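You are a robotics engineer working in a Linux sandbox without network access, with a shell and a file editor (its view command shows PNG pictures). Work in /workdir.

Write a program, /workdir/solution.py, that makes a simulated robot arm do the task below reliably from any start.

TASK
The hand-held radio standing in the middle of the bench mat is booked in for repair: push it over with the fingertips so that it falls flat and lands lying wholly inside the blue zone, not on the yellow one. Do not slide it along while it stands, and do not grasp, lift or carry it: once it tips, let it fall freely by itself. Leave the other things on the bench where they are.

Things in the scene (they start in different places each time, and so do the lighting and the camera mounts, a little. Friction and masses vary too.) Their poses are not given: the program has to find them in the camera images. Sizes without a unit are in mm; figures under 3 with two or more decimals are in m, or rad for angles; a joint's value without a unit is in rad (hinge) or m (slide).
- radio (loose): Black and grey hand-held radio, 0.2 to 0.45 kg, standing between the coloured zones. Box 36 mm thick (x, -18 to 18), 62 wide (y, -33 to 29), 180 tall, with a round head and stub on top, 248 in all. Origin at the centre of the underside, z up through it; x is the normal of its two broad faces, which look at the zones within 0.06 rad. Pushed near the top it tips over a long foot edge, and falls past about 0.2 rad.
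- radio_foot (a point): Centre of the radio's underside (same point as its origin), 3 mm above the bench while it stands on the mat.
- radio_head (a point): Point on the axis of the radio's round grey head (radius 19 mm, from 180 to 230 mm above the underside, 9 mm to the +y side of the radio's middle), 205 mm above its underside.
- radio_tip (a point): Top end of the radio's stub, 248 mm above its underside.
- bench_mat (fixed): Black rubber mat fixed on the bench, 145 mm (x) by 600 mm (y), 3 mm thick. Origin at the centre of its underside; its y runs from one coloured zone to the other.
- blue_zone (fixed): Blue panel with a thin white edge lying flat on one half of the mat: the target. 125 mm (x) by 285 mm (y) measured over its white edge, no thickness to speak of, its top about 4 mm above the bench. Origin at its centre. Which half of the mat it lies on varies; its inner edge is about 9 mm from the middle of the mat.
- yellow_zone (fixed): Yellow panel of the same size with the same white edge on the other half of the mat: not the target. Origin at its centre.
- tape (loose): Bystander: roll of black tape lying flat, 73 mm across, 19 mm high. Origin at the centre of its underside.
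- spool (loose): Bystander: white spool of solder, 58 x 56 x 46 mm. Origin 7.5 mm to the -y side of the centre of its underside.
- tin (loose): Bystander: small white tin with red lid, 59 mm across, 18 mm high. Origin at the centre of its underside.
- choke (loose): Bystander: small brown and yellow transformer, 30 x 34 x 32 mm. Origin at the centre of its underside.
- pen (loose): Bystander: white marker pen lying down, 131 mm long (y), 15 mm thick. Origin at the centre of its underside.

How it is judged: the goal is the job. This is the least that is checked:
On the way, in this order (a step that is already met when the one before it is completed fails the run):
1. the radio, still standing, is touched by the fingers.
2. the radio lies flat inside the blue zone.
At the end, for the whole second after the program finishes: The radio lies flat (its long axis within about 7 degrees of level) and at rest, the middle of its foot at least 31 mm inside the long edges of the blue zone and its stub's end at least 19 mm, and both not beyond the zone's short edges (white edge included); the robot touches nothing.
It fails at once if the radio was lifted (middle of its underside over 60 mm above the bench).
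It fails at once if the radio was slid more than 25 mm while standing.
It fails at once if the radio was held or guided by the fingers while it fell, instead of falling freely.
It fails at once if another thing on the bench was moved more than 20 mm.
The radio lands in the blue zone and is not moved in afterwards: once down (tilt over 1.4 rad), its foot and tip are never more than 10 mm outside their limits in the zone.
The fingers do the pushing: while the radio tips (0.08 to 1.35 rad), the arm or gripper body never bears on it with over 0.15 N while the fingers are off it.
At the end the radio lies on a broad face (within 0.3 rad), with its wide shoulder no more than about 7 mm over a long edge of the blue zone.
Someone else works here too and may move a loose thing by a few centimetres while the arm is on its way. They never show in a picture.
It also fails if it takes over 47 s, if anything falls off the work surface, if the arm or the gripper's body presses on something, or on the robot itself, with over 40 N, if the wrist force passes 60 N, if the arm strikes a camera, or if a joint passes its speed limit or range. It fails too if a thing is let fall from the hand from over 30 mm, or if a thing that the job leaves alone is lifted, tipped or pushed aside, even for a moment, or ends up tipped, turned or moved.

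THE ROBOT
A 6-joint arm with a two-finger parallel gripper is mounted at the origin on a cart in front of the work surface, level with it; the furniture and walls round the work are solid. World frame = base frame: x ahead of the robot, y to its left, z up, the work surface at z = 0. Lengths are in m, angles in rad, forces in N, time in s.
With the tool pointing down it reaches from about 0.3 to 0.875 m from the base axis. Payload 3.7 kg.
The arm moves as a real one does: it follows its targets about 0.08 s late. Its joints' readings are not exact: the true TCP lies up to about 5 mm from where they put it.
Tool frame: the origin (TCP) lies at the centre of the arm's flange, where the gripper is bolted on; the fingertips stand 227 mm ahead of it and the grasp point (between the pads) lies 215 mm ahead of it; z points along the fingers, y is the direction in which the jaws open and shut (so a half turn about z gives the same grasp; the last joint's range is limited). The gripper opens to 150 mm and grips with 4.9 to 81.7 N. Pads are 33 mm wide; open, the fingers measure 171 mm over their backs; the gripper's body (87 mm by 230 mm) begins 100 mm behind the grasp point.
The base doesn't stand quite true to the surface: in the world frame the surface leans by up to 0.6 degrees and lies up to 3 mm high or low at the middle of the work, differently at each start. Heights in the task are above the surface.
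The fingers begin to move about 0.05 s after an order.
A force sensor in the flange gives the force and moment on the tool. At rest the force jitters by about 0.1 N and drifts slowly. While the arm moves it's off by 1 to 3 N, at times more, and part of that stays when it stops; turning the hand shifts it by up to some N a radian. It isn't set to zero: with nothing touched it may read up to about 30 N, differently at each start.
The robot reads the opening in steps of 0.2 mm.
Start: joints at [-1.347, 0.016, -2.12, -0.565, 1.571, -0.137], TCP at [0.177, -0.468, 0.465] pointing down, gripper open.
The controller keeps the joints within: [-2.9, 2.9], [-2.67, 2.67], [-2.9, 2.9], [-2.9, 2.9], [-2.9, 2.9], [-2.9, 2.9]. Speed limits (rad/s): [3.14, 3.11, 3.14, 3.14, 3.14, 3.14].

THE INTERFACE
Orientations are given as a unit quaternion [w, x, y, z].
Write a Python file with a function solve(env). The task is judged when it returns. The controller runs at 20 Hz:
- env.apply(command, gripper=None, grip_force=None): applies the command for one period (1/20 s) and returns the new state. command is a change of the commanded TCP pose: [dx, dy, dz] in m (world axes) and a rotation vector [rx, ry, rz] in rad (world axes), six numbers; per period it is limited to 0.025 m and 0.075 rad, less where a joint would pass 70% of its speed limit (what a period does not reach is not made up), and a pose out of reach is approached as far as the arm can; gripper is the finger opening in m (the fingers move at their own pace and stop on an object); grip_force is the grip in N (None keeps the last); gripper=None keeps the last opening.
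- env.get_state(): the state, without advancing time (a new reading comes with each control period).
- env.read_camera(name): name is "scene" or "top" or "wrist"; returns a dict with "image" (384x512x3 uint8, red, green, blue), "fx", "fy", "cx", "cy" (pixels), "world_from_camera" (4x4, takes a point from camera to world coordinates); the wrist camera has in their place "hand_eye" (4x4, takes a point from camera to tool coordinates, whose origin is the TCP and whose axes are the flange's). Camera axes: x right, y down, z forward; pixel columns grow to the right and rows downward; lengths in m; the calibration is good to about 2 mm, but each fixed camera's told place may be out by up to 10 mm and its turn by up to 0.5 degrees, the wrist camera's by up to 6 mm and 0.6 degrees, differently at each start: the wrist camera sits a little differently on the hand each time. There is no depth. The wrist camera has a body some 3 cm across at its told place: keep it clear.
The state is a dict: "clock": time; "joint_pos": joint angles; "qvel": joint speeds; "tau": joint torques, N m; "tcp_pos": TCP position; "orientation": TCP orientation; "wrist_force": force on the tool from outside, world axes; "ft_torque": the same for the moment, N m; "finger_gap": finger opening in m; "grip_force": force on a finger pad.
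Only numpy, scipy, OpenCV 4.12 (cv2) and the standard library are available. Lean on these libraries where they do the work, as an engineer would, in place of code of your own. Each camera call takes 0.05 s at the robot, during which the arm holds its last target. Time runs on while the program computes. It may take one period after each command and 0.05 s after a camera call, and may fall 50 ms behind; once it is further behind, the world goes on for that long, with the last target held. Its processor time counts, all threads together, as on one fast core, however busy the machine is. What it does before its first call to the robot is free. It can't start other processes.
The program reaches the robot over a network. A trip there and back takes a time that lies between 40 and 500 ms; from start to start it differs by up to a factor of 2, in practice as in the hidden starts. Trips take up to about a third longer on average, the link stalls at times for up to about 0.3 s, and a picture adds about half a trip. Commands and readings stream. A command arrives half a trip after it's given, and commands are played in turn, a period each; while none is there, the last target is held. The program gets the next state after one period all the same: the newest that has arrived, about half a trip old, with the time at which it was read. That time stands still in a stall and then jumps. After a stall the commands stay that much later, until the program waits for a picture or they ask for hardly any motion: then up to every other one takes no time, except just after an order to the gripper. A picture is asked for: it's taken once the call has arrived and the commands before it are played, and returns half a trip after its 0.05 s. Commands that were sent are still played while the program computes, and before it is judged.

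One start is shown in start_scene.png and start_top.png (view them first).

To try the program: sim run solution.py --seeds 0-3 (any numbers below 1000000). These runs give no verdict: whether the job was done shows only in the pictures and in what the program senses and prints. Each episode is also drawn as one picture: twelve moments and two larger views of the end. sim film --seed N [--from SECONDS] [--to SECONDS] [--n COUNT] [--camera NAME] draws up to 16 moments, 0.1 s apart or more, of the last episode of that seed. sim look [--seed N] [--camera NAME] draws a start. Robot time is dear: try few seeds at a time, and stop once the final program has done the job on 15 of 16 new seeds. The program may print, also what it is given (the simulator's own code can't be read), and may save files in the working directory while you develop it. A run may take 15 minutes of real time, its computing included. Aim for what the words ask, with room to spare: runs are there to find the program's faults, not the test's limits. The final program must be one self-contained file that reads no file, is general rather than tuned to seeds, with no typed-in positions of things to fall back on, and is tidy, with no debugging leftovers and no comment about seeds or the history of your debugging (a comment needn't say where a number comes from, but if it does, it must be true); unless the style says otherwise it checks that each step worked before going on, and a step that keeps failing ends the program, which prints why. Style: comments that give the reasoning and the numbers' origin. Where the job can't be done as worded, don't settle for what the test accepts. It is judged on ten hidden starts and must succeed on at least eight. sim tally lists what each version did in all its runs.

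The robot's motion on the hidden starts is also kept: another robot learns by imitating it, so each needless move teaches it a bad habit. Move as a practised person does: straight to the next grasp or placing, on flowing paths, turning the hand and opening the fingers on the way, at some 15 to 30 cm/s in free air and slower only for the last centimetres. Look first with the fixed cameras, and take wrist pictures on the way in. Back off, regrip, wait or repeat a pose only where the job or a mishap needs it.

View /workdir/start_scene.png

View /workdir/start_top.png

```bash
cd /workdir; ls -la; sim --help; sim run --help; sim look --help; sim film --help; python3 -V; nproc
```

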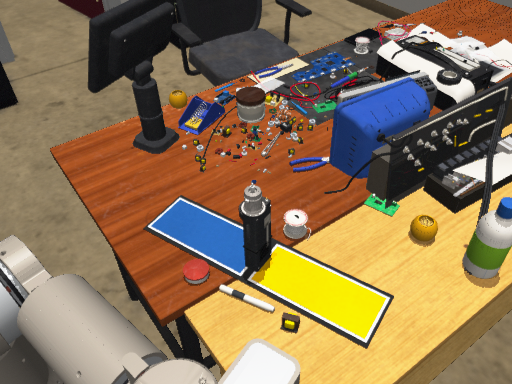

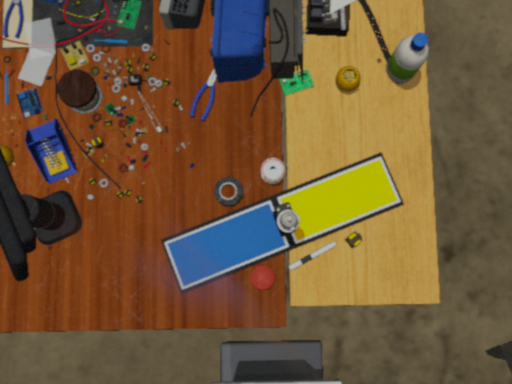

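```text
total 600
drwxr-xr-x  3 agent agent   4096 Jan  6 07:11 .
drwxr-xr-x 23 root  root    4096 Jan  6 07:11 ..
drwxr-xr-x  2 agent agent   4096 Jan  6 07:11 pics
-rw-r--r--  1 agent agent 322709 Jan  1  1970 start_scene.png
-rw-r--r--  1 agent agent 276245 Jan  1  1970 start_top.png
usage: sim [-h] {run,look,film,tally} ...

positional arguments:
  {run,look,film,tally}

options:
  -h, --help            show this help message and exit
usage: sim run [-h] [--seeds SEEDS] [--film] program

positional arguments:
  program

options:
  -h, --help     show this help message and exit
  --seeds SEEDS
  --film
usage: sim look [-h] [--seed SEED] [--camera CAMERA]

options:
  -h, --help       show this help message and exit
  --seed SEED
  --camera CAMERA
usage: sim film [-h] [--seed SEED] [--from START] [--to STOP] [--n N]
                [--camera CAMERA]

options:
  -h, --help       show this help message and exit
  --seed SEED
  --from START
  --to STOP
  --n N
  --camera CAMERA
Python 3.13.15
4
```

```bash
cd /workdir; mkdir -p d; cat > cap.py <<'E'
import numpy as np, pickle, time, cv2, os
def solve(env):
    s=env.get_state(); print(s)
    out={'s':s}
    for n in ('top','scene','wrist'):
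        out[n]=env.read_camera(n); print(n, env.get_state()['clock'], {k:v for k,v in out[n].items() if k!='image'})
    i=0
    while os.path.exists(f'd/cap{i}.pkl'): i+=1
    pickle.dump(out,open(f'd/cap{i}.pkl','wb'))
E
sim run cap.py --seeds 0; ls d pics; sim look --seed 1; sim look --seed 1 --camera top; sim tally
```

```text
seed 0: ran (1.97 s)
  peaks (forces smoothed over 0.04 s; joint_speed as a share of its limit): {'wrist_N': 0.02, 'joint_speed': 0.0}
  printed:
    {'clock': 0.0, 'joint_pos': array([-1.34680059,  0.01640141, -2.11962356, -0.56427074,  1.57080308,
           -0.13680315]), 'qvel': array([ 1.02467843e-03, -5.23724147e-04, -2.67558358e-03, -1.15532939e-03,
           -1.64432679e-03, -7.75754199e-05]), 'tau': array([-1.94877609e-02, -1.71149323e+01,  1.83008077e+01, -4.80860236e+00,
           -1.43540383e-02,  1.09421799e-02]), 'tcp_pos': array([ 0.17653857, -0.46783031,  0.46507277]), 'orientation': array([-3.26078938e-04,  8.22502730e-01, -5.68760959e-01, -3.50824944e-04]), 'wrist_force': array([ 2.50162114,  4.16335793, -6.93249471]), 'ft_torque': array([ 0.13859271, -0.02051611,  0.03914454]), 'grip_force': 0.0, 'finger_gap': 0.149919}
    top 0.1667 {'fx': 586.1788637772254, 'fy': 586.1788637772254, 'cx': 261.8700645810029, 'cy': 193.40525868941998, 'world_from_camera': array([[-1.85513238e-04, -9.93947015e-01,  1.09860356e-01,
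             4.49888094e-01],
           [-9.99991927e-01,  6.25369662e-04,  3.96933509e-03,
             2.28457279e-02],
           [-4.01401210e-03, -1.09858733e-01, -9.93939106e-01,
             1.47285203e+00],
           [ 0.00000000e+00,  0.00000000e+00,  0.00000000e+00,
             1.00000000e+00]])}
    scene 0.3917 {'fx': 461.585922439668, 'fy': 461.585922439668, 'cx': 259.58177935004585, 'cy': 192.38051659317793, 'world_from_camera': array([[ 0.82185377, -0.39619735,  0.4093703 ,  0.16118961],
           [-0.56882383, -0.53087803,  0.6281783 , -0.62262885],
           [-0.03155687, -0.74913028, -0.6616706 ,  0.81985487],
           [ 0.        ,  0.        ,  0.        ,  1.        ]])}
    wrist 0.6167 {'fx': 315.7125197031385, 'fy': 315.7125197031385, 'cx': 255.52023062119153, 'cy': 194.9623255595551, 'hand_eye': array([[-1.32705096e-03, -9.76783228e-01, -2.14225966e-01,
             7.04399360e-02],
           [ 9.99998828e-01, -1.45969810e-03,  4.61004895e-04,
            -1.07761824e-03],
           [-7.63007085e-04, -2.14225103e-01,  9.76784021e-01,
             1.91031612e-02],
           [ 0.00000000e+00,  0.00000000e+00,  0.00000000e+00,
             1.00000000e+00]])}
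1 run
d:
cap0.pkl

pics:
picture: /workdir/pics/look_1.png
picture: /workdir/pics/look_2.png
version 1, cap.py: 1 runs, on seeds 0; peak wrist force 0 N, highest fall 0 mm, largest shift of a thing to be left alone 0 mm
The program as it stands hasn't run.
```

```bash
cd /workdir; sim run cap.py --seeds 1-7 | grep -E "^seed|top |scene |wrist "|cut -c1-120; ls d pics; cat > mont.py <<'E'
import pickle,cv2,numpy as np,glob
for n in ('top','scene','wrist'):
    ims=[pickle.load(open(f'd/cap{i}.pkl','rb'))[n]['image'][...,::-1] for i in range(8)]
    ims.append(ims[0]*0)
    cv2.imwrite(f'd/m_{n}.png',np.vstack([np.hstack(ims[i:i+3]) for i in (0,3,6)]))
E
python3 mont.py
```

View /workdir/d/m_top.png

View /workdir/d/m_scene.png

View /workdir/d/m_wrist.png

```text
seed 1: ran (1.91 s)
    top 0.1583 {'fx': 586.1788637772254, 'fy': 586.1788637772254, 'cx': 261.8700645810029, 'cy': 193.40525868941998, 'wo
    scene 0.3583 {'fx': 461.585922439668, 'fy': 461.585922439668, 'cx': 259.58177935004585, 'cy': 192.38051659317793, 'w
    wrist 0.5583 {'fx': 315.7125197031385, 'fy': 315.7125197031385, 'cx': 255.52023062119153, 'cy': 194.9623255595551, '
seed 2: ran (2.18 s)
    top 0.2167 {'fx': 586.1788637772254, 'fy': 586.1788637772254, 'cx': 261.8700645810029, 'cy': 193.40525868941998, 'wo
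    scene 0.5 {'fx': 461.585922439668, 'fy': 461.585922439668, 'cx': 259.58177935004585, 'cy': 192.38051659317793, 'worl
    wrist 0.8 {'fx': 315.7125197031385, 'fy': 315.7125197031385, 'cx': 255.52023062119153, 'cy': 194.9623255595551, 'han
seed 3: ran (2.26 s)
    top 0.2333 {'fx': 586.1788637772254, 'fy': 586.1788637772254, 'cx': 261.8700645810029, 'cy': 193.40525868941998, 'wo
    scene 0.5583 {'fx': 461.585922439668, 'fy': 461.585922439668, 'cx': 259.58177935004585, 'cy': 192.38051659317793, 'w
    wrist 0.8667 {'fx': 315.7125197031385, 'fy': 315.7125197031385, 'cx': 255.52023062119153, 'cy': 194.9623255595551, '
seed 4: ran (2.02 s)
    top 0.1833 {'fx': 586.1788637772254, 'fy': 586.1788637772254, 'cx': 261.8700645810029, 'cy': 193.40525868941998, 'wo
    scene 0.4167 {'fx': 461.585922439668, 'fy': 461.585922439668, 'cx': 259.58177935004585, 'cy': 192.38051659317793, 'w
    wrist 0.6583 {'fx': 315.7125197031385, 'fy': 315.7125197031385, 'cx': 255.52023062119153, 'cy': 194.9623255595551, '
seed 5: ran (2.28 s)
    top 0.2333 {'fx': 586.1788637772254, 'fy': 586.1788637772254, 'cx': 261.8700645810029, 'cy': 193.40525868941998, 'wo
    scene 0.5583 {'fx': 461.585922439668, 'fy': 461.585922439668, 'cx': 259.58177935004585, 'cy': 192.38051659317793, 'w
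    wrist 0.8917 {'fx': 315.7125197031385, 'fy': 315.7125197031385, 'cx': 255.52023062119153, 'cy': 194.9623255595551, '
seed 6: ran (2.23 s)
    top 0.225 {'fx': 586.1788637772254, 'fy': 586.1788637772254, 'cx': 261.8700645810029, 'cy': 193.40525868941998, 'wor
    scene 0.5333 {'fx': 461.585922439668, 'fy': 461.585922439668, 'cx': 259.58177935004585, 'cy': 192.38051659317793, 'w
    wrist 0.8417 {'fx': 315.7125197031385, 'fy': 315.7125197031385, 'cx': 255.52023062119153, 'cy': 194.9623255595551, '
seed 7: ran (2.08 s)
    top 0.1833 {'fx': 586.1788637772254, 'fy': 586.1788637772254, 'cx': 261.8700645810029, 'cy': 193.40525868941998, 'wo
    scene 0.45 {'fx': 461.585922439668, 'fy': 461.585922439668, 'cx': 259.58177935004585, 'cy': 192.38051659317793, 'wor
    wrist 0.7167 {'fx': 315.7125197031385, 'fy': 315.7125197031385, 'cx': 255.52023062119153, 'cy': 194.9623255595551, '
d:
cap0.pkl
cap1.pkl
cap2.pkl
cap3.pkl
cap4.pkl
cap5.pkl
cap6.pkl
cap7.pkl

pics:
look_1.png
look_2.png
```

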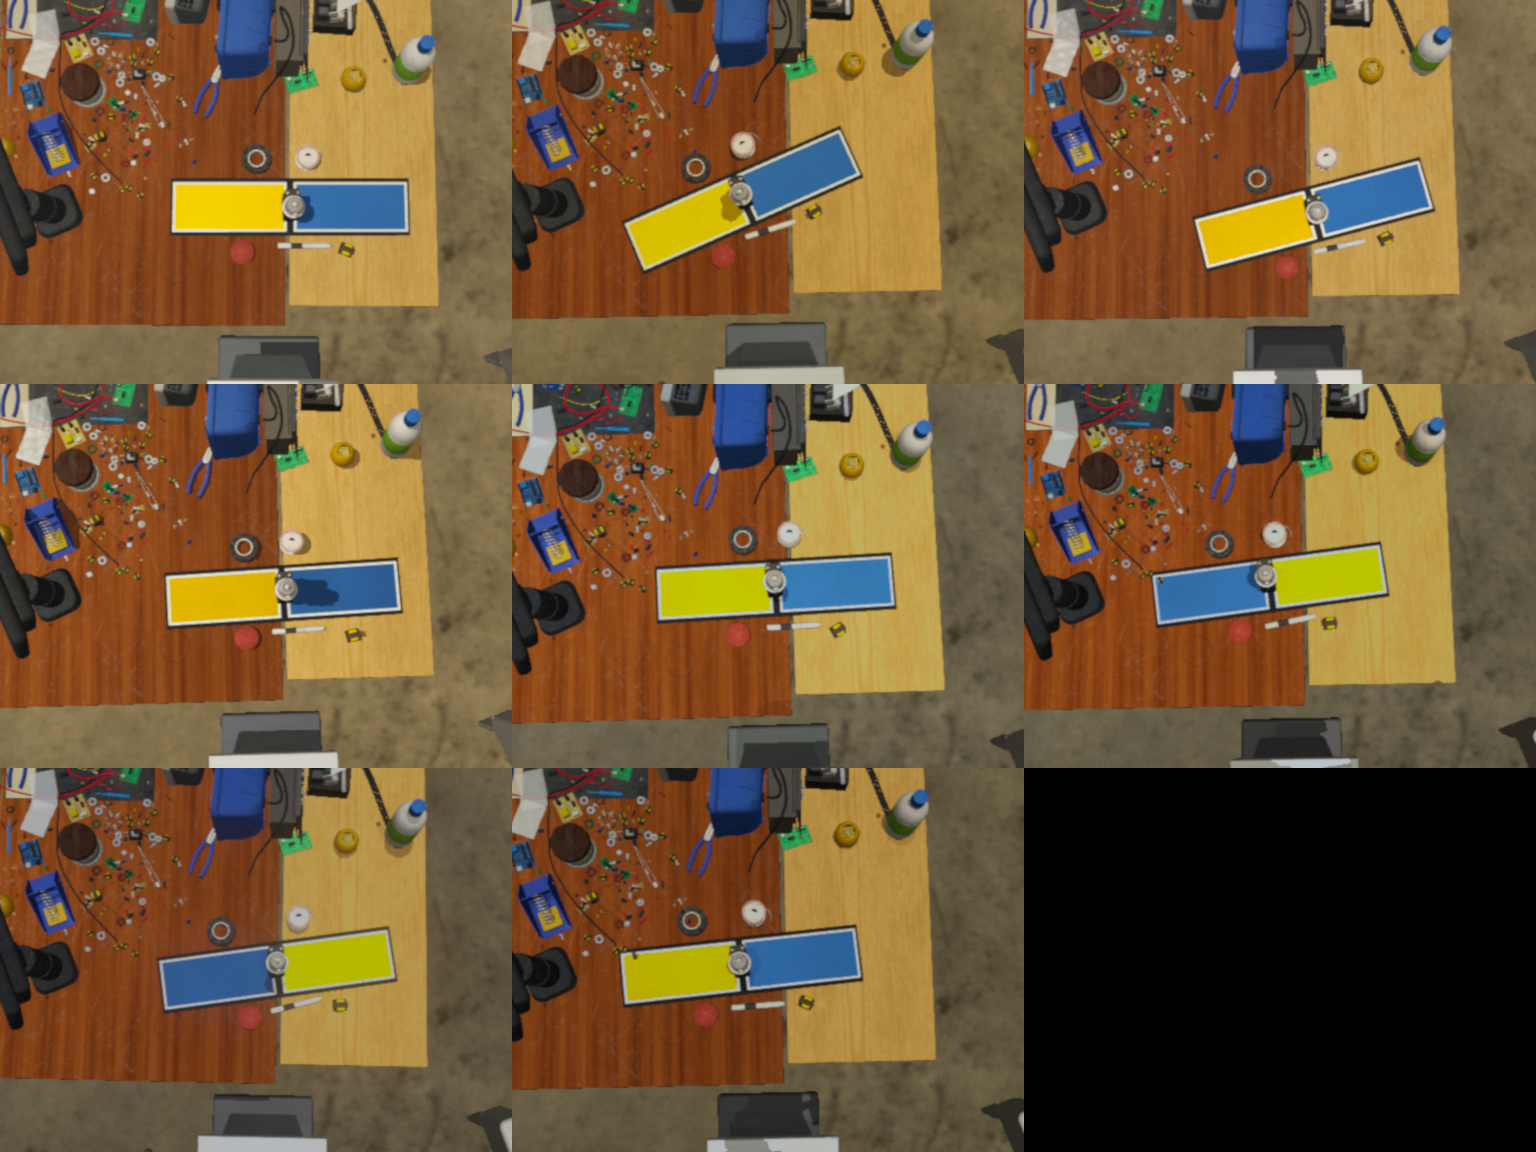

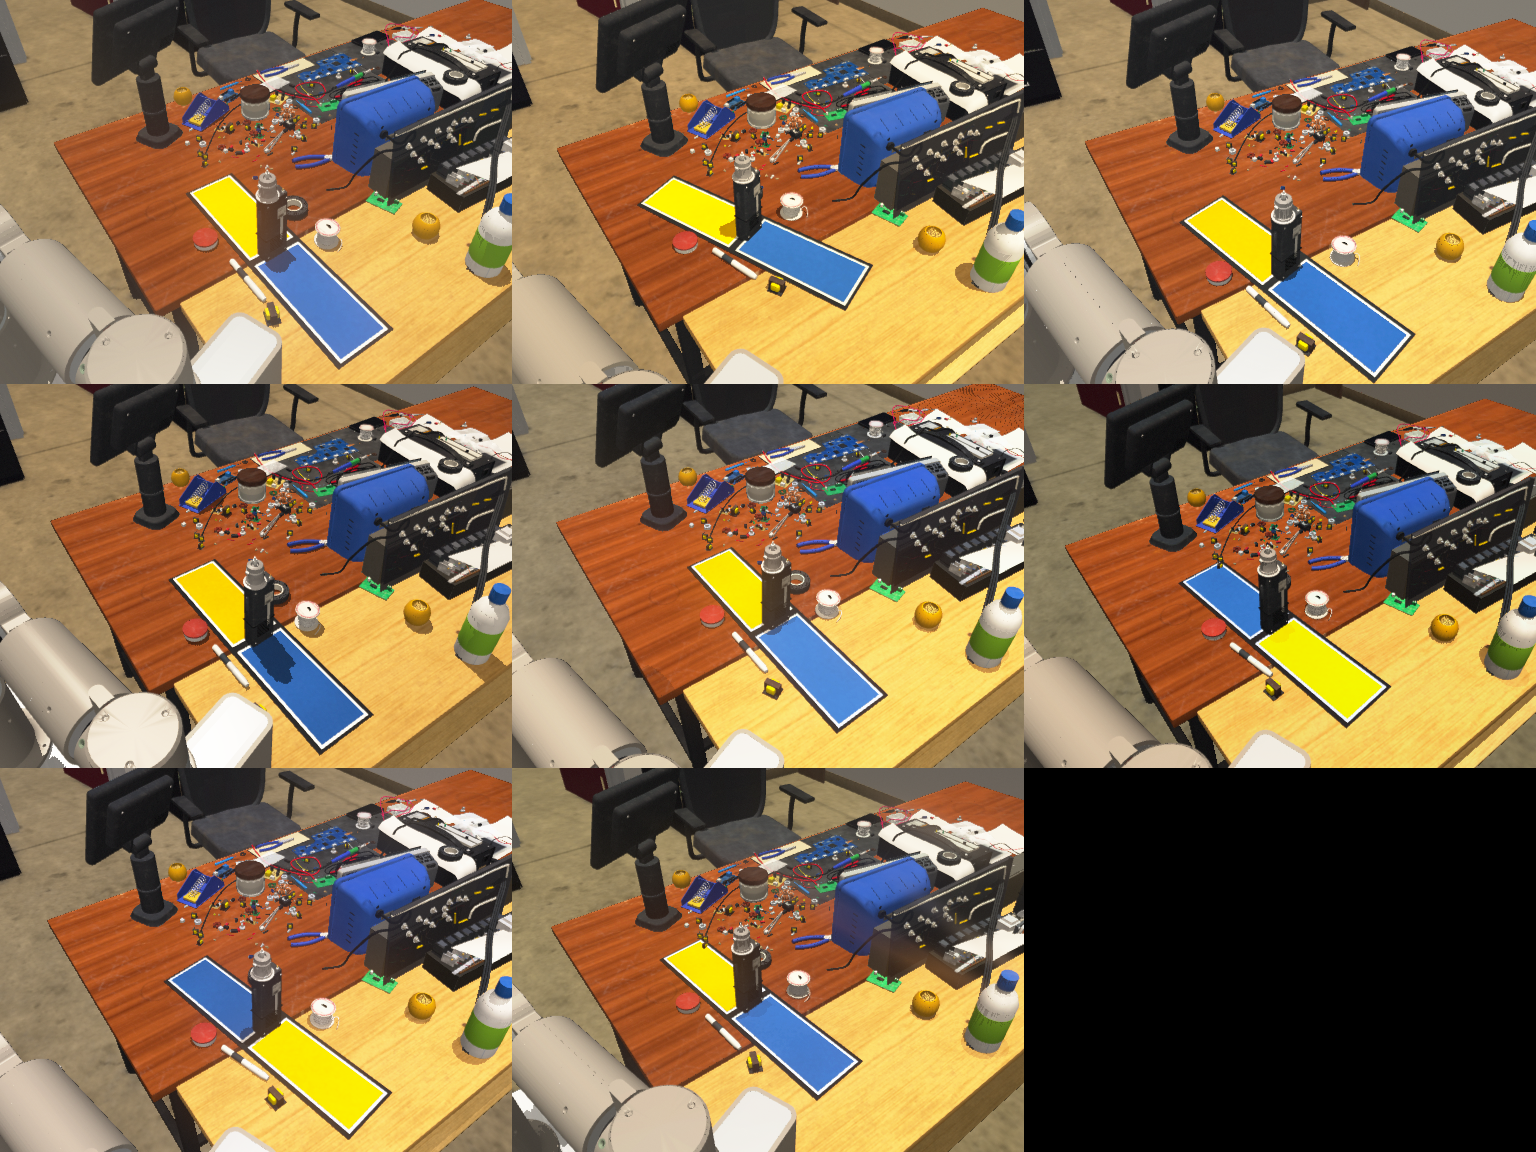

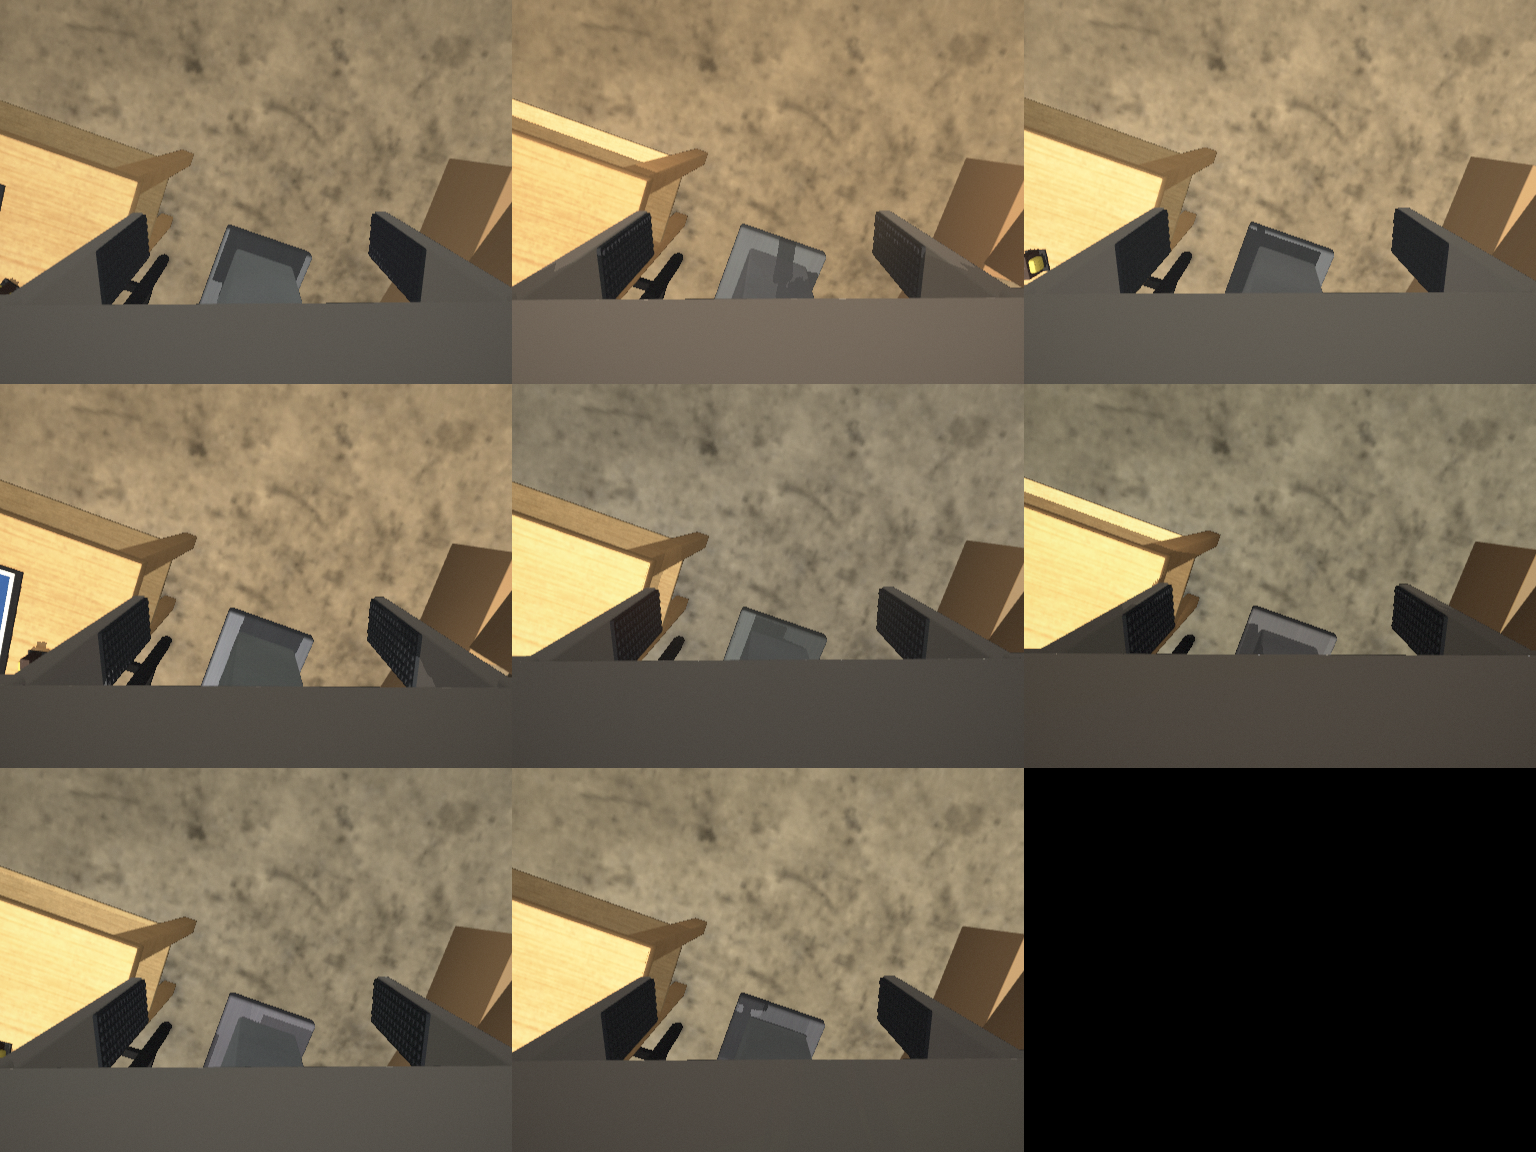

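```bash
cd /workdir; cat > zoom.py <<'E'
import pickle,cv2,numpy as np
ct=[(293,205),(228,192),(293,212),(286,203),(262,195),(242,191),(277,193),(228,194)]
cs=[(270,215),(236,197),(262,235),(258,215),(263,200),(248,205),(266,220),(236,200)]
R=[[],[]]
for i in range(8):
    d=pickle.load(open(f'd/cap{i}.pkl','rb'))
    x,y=ct[i]; R[0].append(cv2.resize(d['top']['image'][y-35:y+35,x-35:x+35,::-1],(400,400),interpolation=cv2.INTER_CUBIC))
    x,y=cs[i]; R[1].append(cv2.resize(d['scene']['image'][y-60:y+60,x-40:x+40,::-1],(400,600),interpolation=cv2.INTER_CUBIC))
    print(d['top']['world_from_camera'][:3,3],d['scene']['world_from_camera'][:3,3],d['wrist']['hand_eye'][:3,3],d['wrist']['hand_eye'][:3,2])
for k in (0,1): cv2.imwrite(f'd/z{k}.png',np.vstack([np.hstack(R[k][:4]),np.hstack(R[k][4:])]))
E
python3 zoom.py
```

View /workdir/d/z0.png

View /workdir/d/z1.png

```text
[0.44988809 0.02284573 1.47285203] [ 0.16118961 -0.62262885  0.81985487] [ 0.07043994 -0.00107762  0.01910316] [-2.14225966e-01  4.61004895e-04  9.76784021e-01]
[0.45657456 0.02266374 1.46337319] [ 0.18574889 -0.59805316  0.82298207] [ 0.07043928 -0.00107252  0.0190997 ] [-2.14225966e-01  4.61004895e-04  9.76784021e-01]
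[0.43425367 0.007964   1.48606389] [ 0.15776294 -0.60492947  0.8214966 ] [ 0.07043807 -0.00107894  0.01910029] [-2.14225966e-01  4.61004895e-04  9.76784021e-01]
[0.43160964 0.00205025 1.49485697] [ 0.15365148 -0.6208384   0.81952781] [ 0.07043878 -0.00107924  0.01910174] [-2.14225966e-01  4.61004895e-04  9.76784021e-01]
[0.45604009 0.02206198 1.46100559] [ 0.17700521 -0.59145902  0.85114668] [ 0.07043995 -0.00106768  0.01909882] [-2.14225966e-01  4.61004895e-04  9.76784021e-01]
[0.42342505 0.00616162 1.48760964] [ 0.17000816 -0.59488883  0.81424151] [ 0.07043881 -0.00108308  0.01910351] [-2.14225966e-01  4.61004895e-04  9.76784021e-01]
[ 4.39808252e-01 -1.37506822e-03  1.49565200e+00] [ 0.1857625  -0.58828926  0.84961687] [ 0.07043861 -0.00107392  0.01909907] [-2.14225966e-01  4.61004895e-04  9.76784021e-01]
[0.43793183 0.01681357 1.46099645] [ 0.1422386  -0.61468306  0.80935569] [ 0.07043723 -0.00106345  0.019092  ] [-2.14225966e-01  4.61004895e-04  9.76784021e-01]
```

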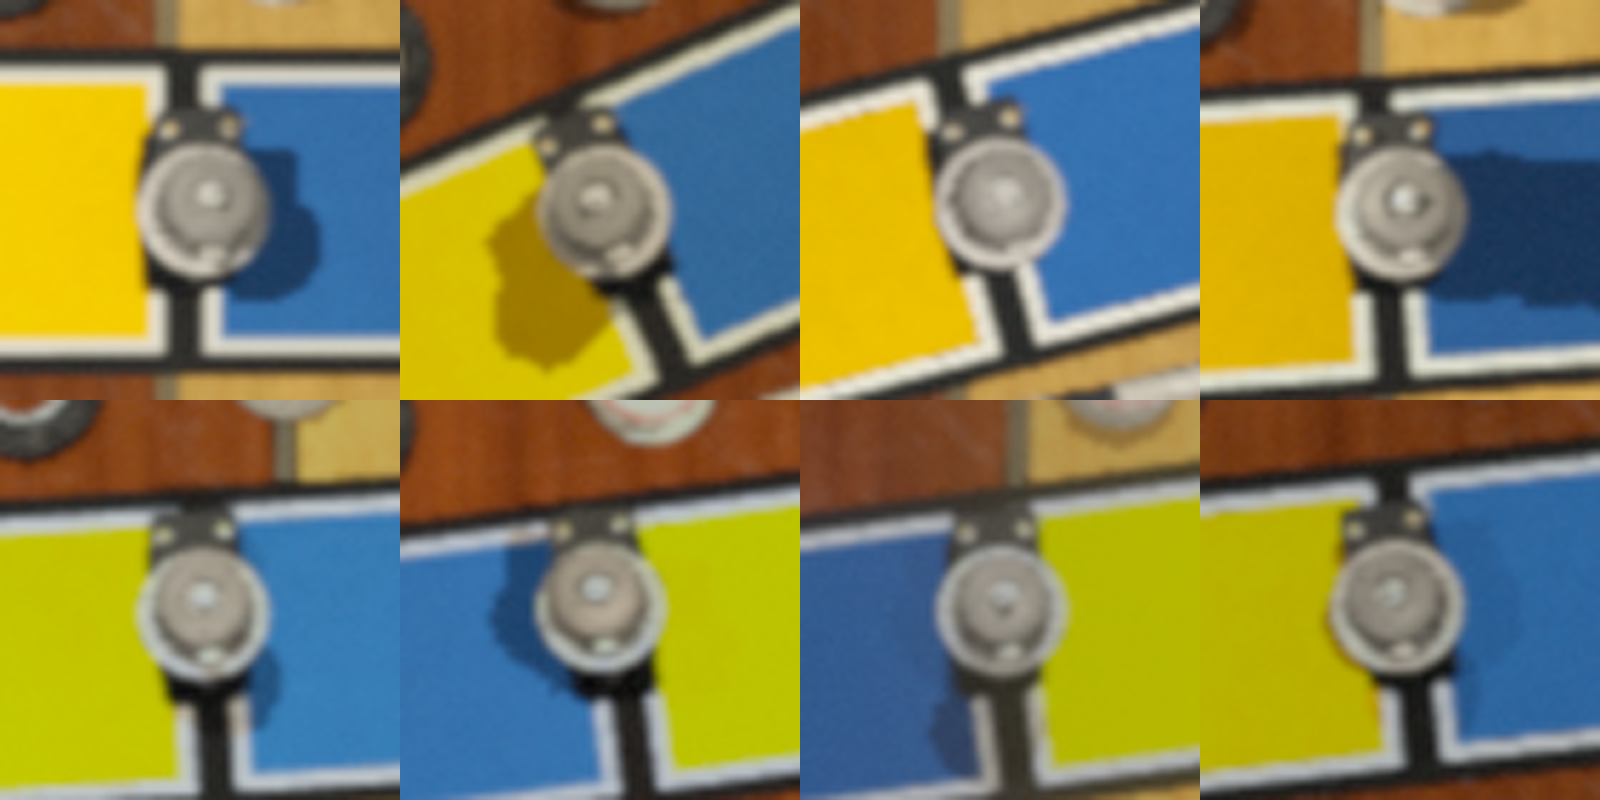

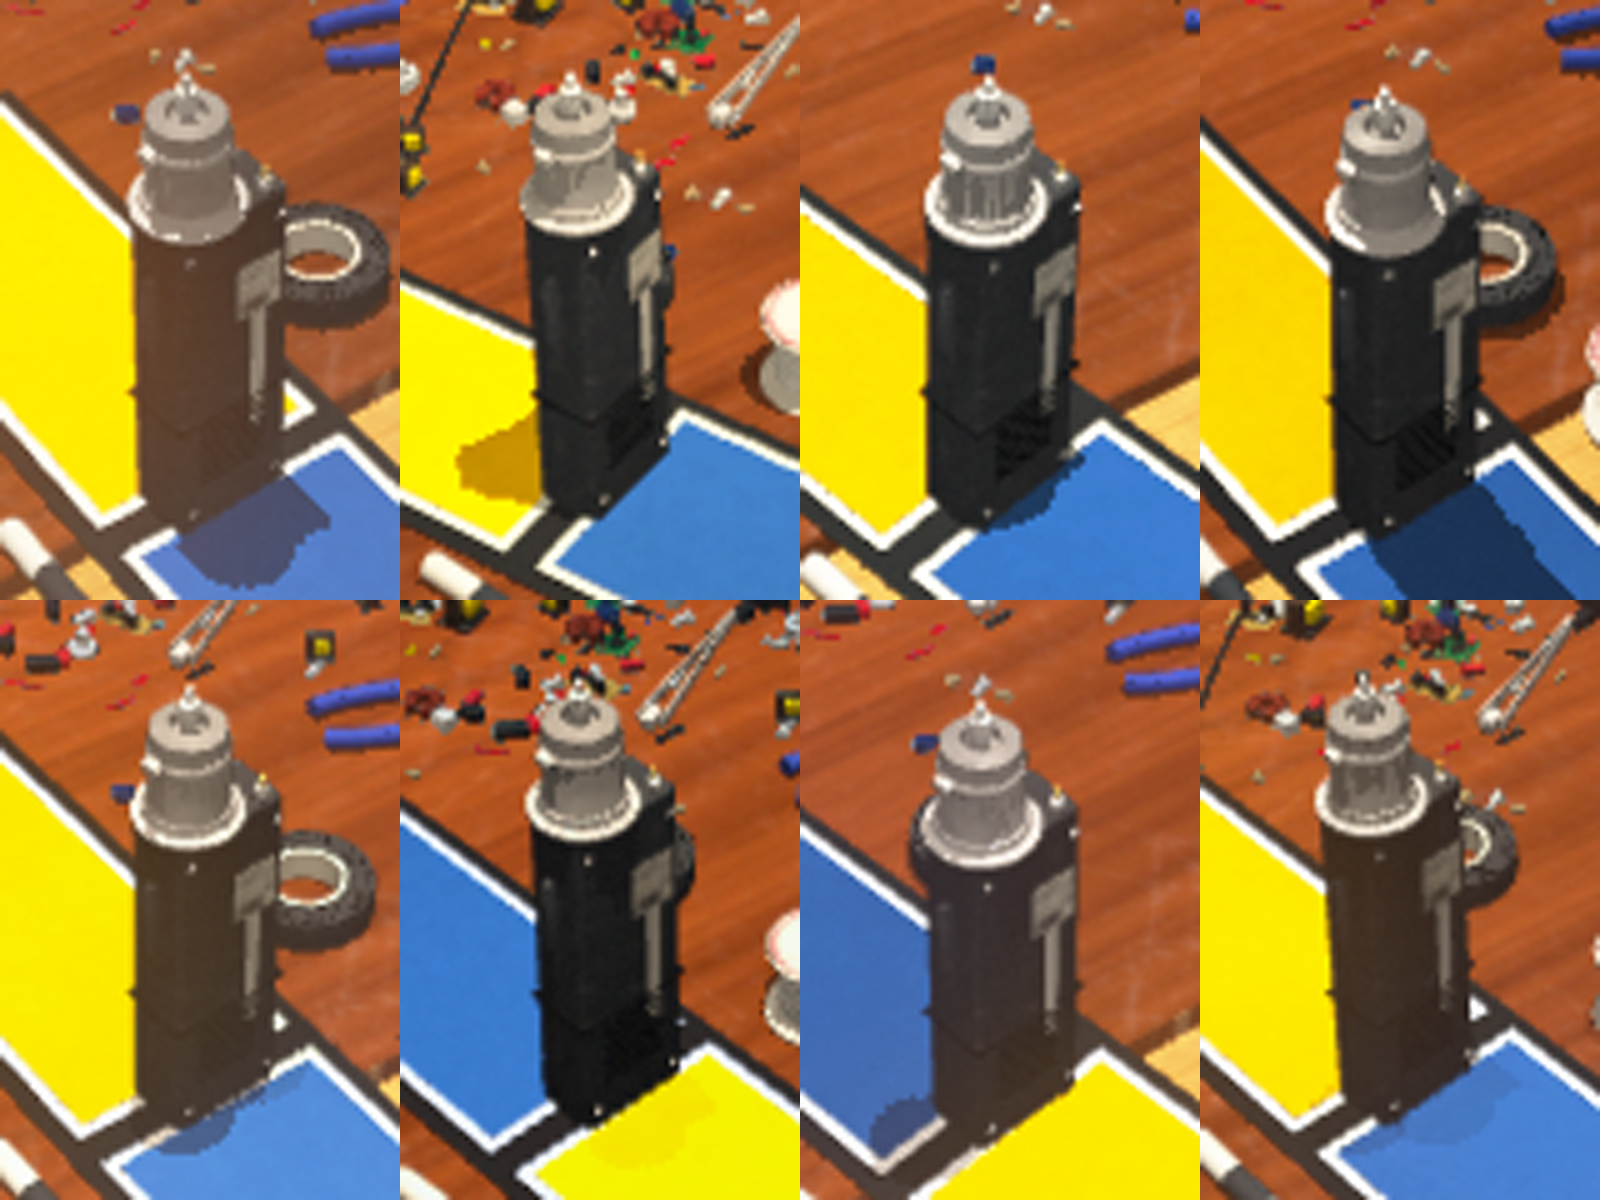

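```bash
cd /workdir; cat > t1.py <<'E'
import pickle,cv2,numpy as np
def bp(cam,uv,z):
    T=cam['world_from_camera'];d=np.c_[(uv[:,0]-cam['cx'])/cam['fx'],(uv[:,1]-cam['cy'])/cam['fy'],np.ones(len(uv))]@T[:3,:3].T
    return T[:3,3]+d*((z-T[2,3])/d[:,2])[:,None]
for i in range(8):
  D=pickle.load(open(f'd/cap{i}.pkl','rb'))
  for n in ('top','scene'):
    c=D[n];hsv=cv2.cvtColor(c['image'],cv2.COLOR_RGB2HSV)
    for name,lo,hi in (('b',(95,80,30),(125,255,255)),('y',(20,185,60),(42,255,255))):
        m=cv2.inRange(hsv,lo,hi);m=cv2.morphologyEx(m,cv2.MORPH_OPEN,np.ones((3,3)))
        for k in cv2.findContours(m,cv2.RETR_EXTERNAL,cv2.CHAIN_APPROX_NONE)[0]:
            if len(k)<100: continue
            p=bp(c,k[:,0].astype(float),.004)[:,:2]*1000
            r=cv2.minAreaRect(p.astype('f4'))
            if abs(max(r[1])-270)<30 and abs(min(r[1])-110)<25:
                mm=np.zeros_like(m);cv2.drawContours(mm,[k],0,1,-1)
                print(i,n,name,np.round(r[0]),np.round(r[1]),round(r[2],1),np.percentile(hsv[mm>0],[5,50,95],axis=0).astype(int).T.tolist())
E
python3 t1.py
```

```text
0 top b [ 579. -193.] [268. 109.] 90.0 [[105, 105, 106], [116, 173, 177], [120, 164, 171]]
0 top y [579. 111.] [270. 109.] 90.0 [[25, 26, 26], [255, 255, 255], [242, 244, 244]]
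0 scene b [ 576. -191.] [276. 112.] 89.7 [[109, 109, 110], [133, 145, 150], [197, 201, 205]]
0 scene b [1280.  600.] [126. 260.] 83.6 [[107, 108, 109], [88, 163, 194], [88, 142, 151]]
0 scene y [577. 119.] [277. 113.] 89.6 [[28, 28, 28], [255, 255, 255], [255, 255, 255]]
1 top b [617. -44.] [109. 268.] 22.8 [[104, 104, 105], [153, 169, 173], [149, 152, 155]]
1 top y [500. 233.] [109. 270.] 22.7 [[23, 27, 27], [255, 255, 255], [158, 215, 215]]
1 scene b [628. -59.] [110. 272.] 22.6 [[106, 106, 106], [169, 172, 174], [194, 199, 205]]
1 scene b [1263.  567.] [270. 110.] 13.0 [[106, 106, 108], [72, 167, 200], [75, 141, 149]]
1 scene y [512. 222.] [110. 272.] 22.6 [[22, 29, 29], [255, 255, 255], [200, 255, 255]]
2 top b [ 573. -203.] [110. 269.] 14.0 [[105, 105, 106], [151, 177, 181], [166, 173, 177]]
2 top y [499.  89.] [108. 269.] 14.1 [[24, 24, 25], [255, 255, 255], [226, 231, 235]]
2 scene b [ 570. -195.] [112. 270.] 14.3 [[107, 107, 108], [178, 181, 184], [204, 209, 215]]
2 scene b [1259.  584.] [270. 116.] 3.8 [[107, 107, 109], [82, 171, 203], [84, 151, 161]]
2 scene y [496.  95.] [112. 268.] 14.2 [[27, 27, 27], [255, 255, 255], [254, 254, 254]]
3 top b [ 562. -185.] [109. 268.] 2.0 [[105, 106, 107], [150, 175, 183], [87, 147, 153]]
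3 top y [551. 117.] [108. 271.] 2.1 [[24, 24, 24], [255, 255, 255], [219, 224, 226]]
3 scene b [ 548. -180.] [111. 273.] 1.9 [[107, 108, 108], [173, 180, 183], [86, 175, 188]]
3 scene b [1271.  602.] [269. 118.] 3.7 [[107, 107, 109], [85, 174, 207], [79, 137, 145]]
3 scene y [538. 125.] [111. 275.] 1.7 [[25, 26, 26], [255, 255, 255], [252, 252, 253]]
4 top b [ 591. -145.] [111. 270.] 1.6 [[103, 104, 105], [139, 177, 181], [173, 178, 183]]
4 top y [583. 156.] [108. 266.] 1.5 [[30, 30, 31], [255, 255, 255], [194, 197, 201]]
4 scene b [ 597. -145.] [112. 274.] 2.2 [[107, 107, 108], [149, 157, 162], [214, 219, 221]]
4 scene b [1245.  581.] [119. 261.] 88.7 [[108, 109, 111], [94, 180, 212], [75, 152, 162]]
4 scene y [584. 160.] [111. 271.] 2.2 [[28, 28, 28], [255, 255, 255], [251, 252, 252]]
5 top b [568. 205.] [111. 270.] 6.5 [[105, 105, 106], [139, 177, 181], [156, 170, 175]]
5 top y [602. -92.] [107. 270.] 6.5 [[31, 31, 31], [255, 255, 255], [192, 195, 195]]
5 scene b [567. 204.] [114. 273.] 7.0 [[107, 107, 107], [163, 183, 185], [199, 205, 209]]
5 scene b [1255.  583.] [120. 262.] 87.9 [[107, 108, 109], [91, 187, 219], [62, 136, 145]]
5 scene y [603. -96.] [111. 273.] 7.1 [[28, 30, 30], [255, 255, 255], [245, 246, 247]]
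6 top b [544. 118.] [111. 270.] 9.3 [[107, 107, 108], [128, 165, 171], [136, 143, 147]]
6 top y [ 593. -183.] [108. 268.] 9.3 [[30, 30, 30], [255, 255, 255], [183, 184, 185]]
6 scene b [549. 134.] [112. 274.] 9.2 [[108, 109, 110], [131, 166, 173], [176, 182, 189]]
6 scene b [1269.  597.] [267. 118.] 2.3 [[109, 110, 113], [84, 164, 183], [85, 147, 156]]
6 scene y [ 598. -168.] [112. 276.] 9.2 [[28, 28, 29], [255, 255, 255], [252, 252, 252]]
7 top b [592. -78.] [111. 273.] 5.7 [[105, 105, 106], [148, 182, 186], [150, 156, 161]]
7 top y [562. 222.] [109. 269.] 5.6 [[28, 29, 29], [255, 255, 255], [183, 184, 185]]
7 scene b [583. -78.] [112. 273.] 4.9 [[108, 108, 109], [157, 164, 168], [195, 207, 213]]
7 scene b [1270.  579.] [266. 111.] 12.2 [[107, 108, 109], [85, 162, 183], [82, 143, 151]]
7 scene y [558. 227.] [112. 273.] 4.8 [[27, 28, 28], [255, 255, 255], [253, 253, 253]]
```

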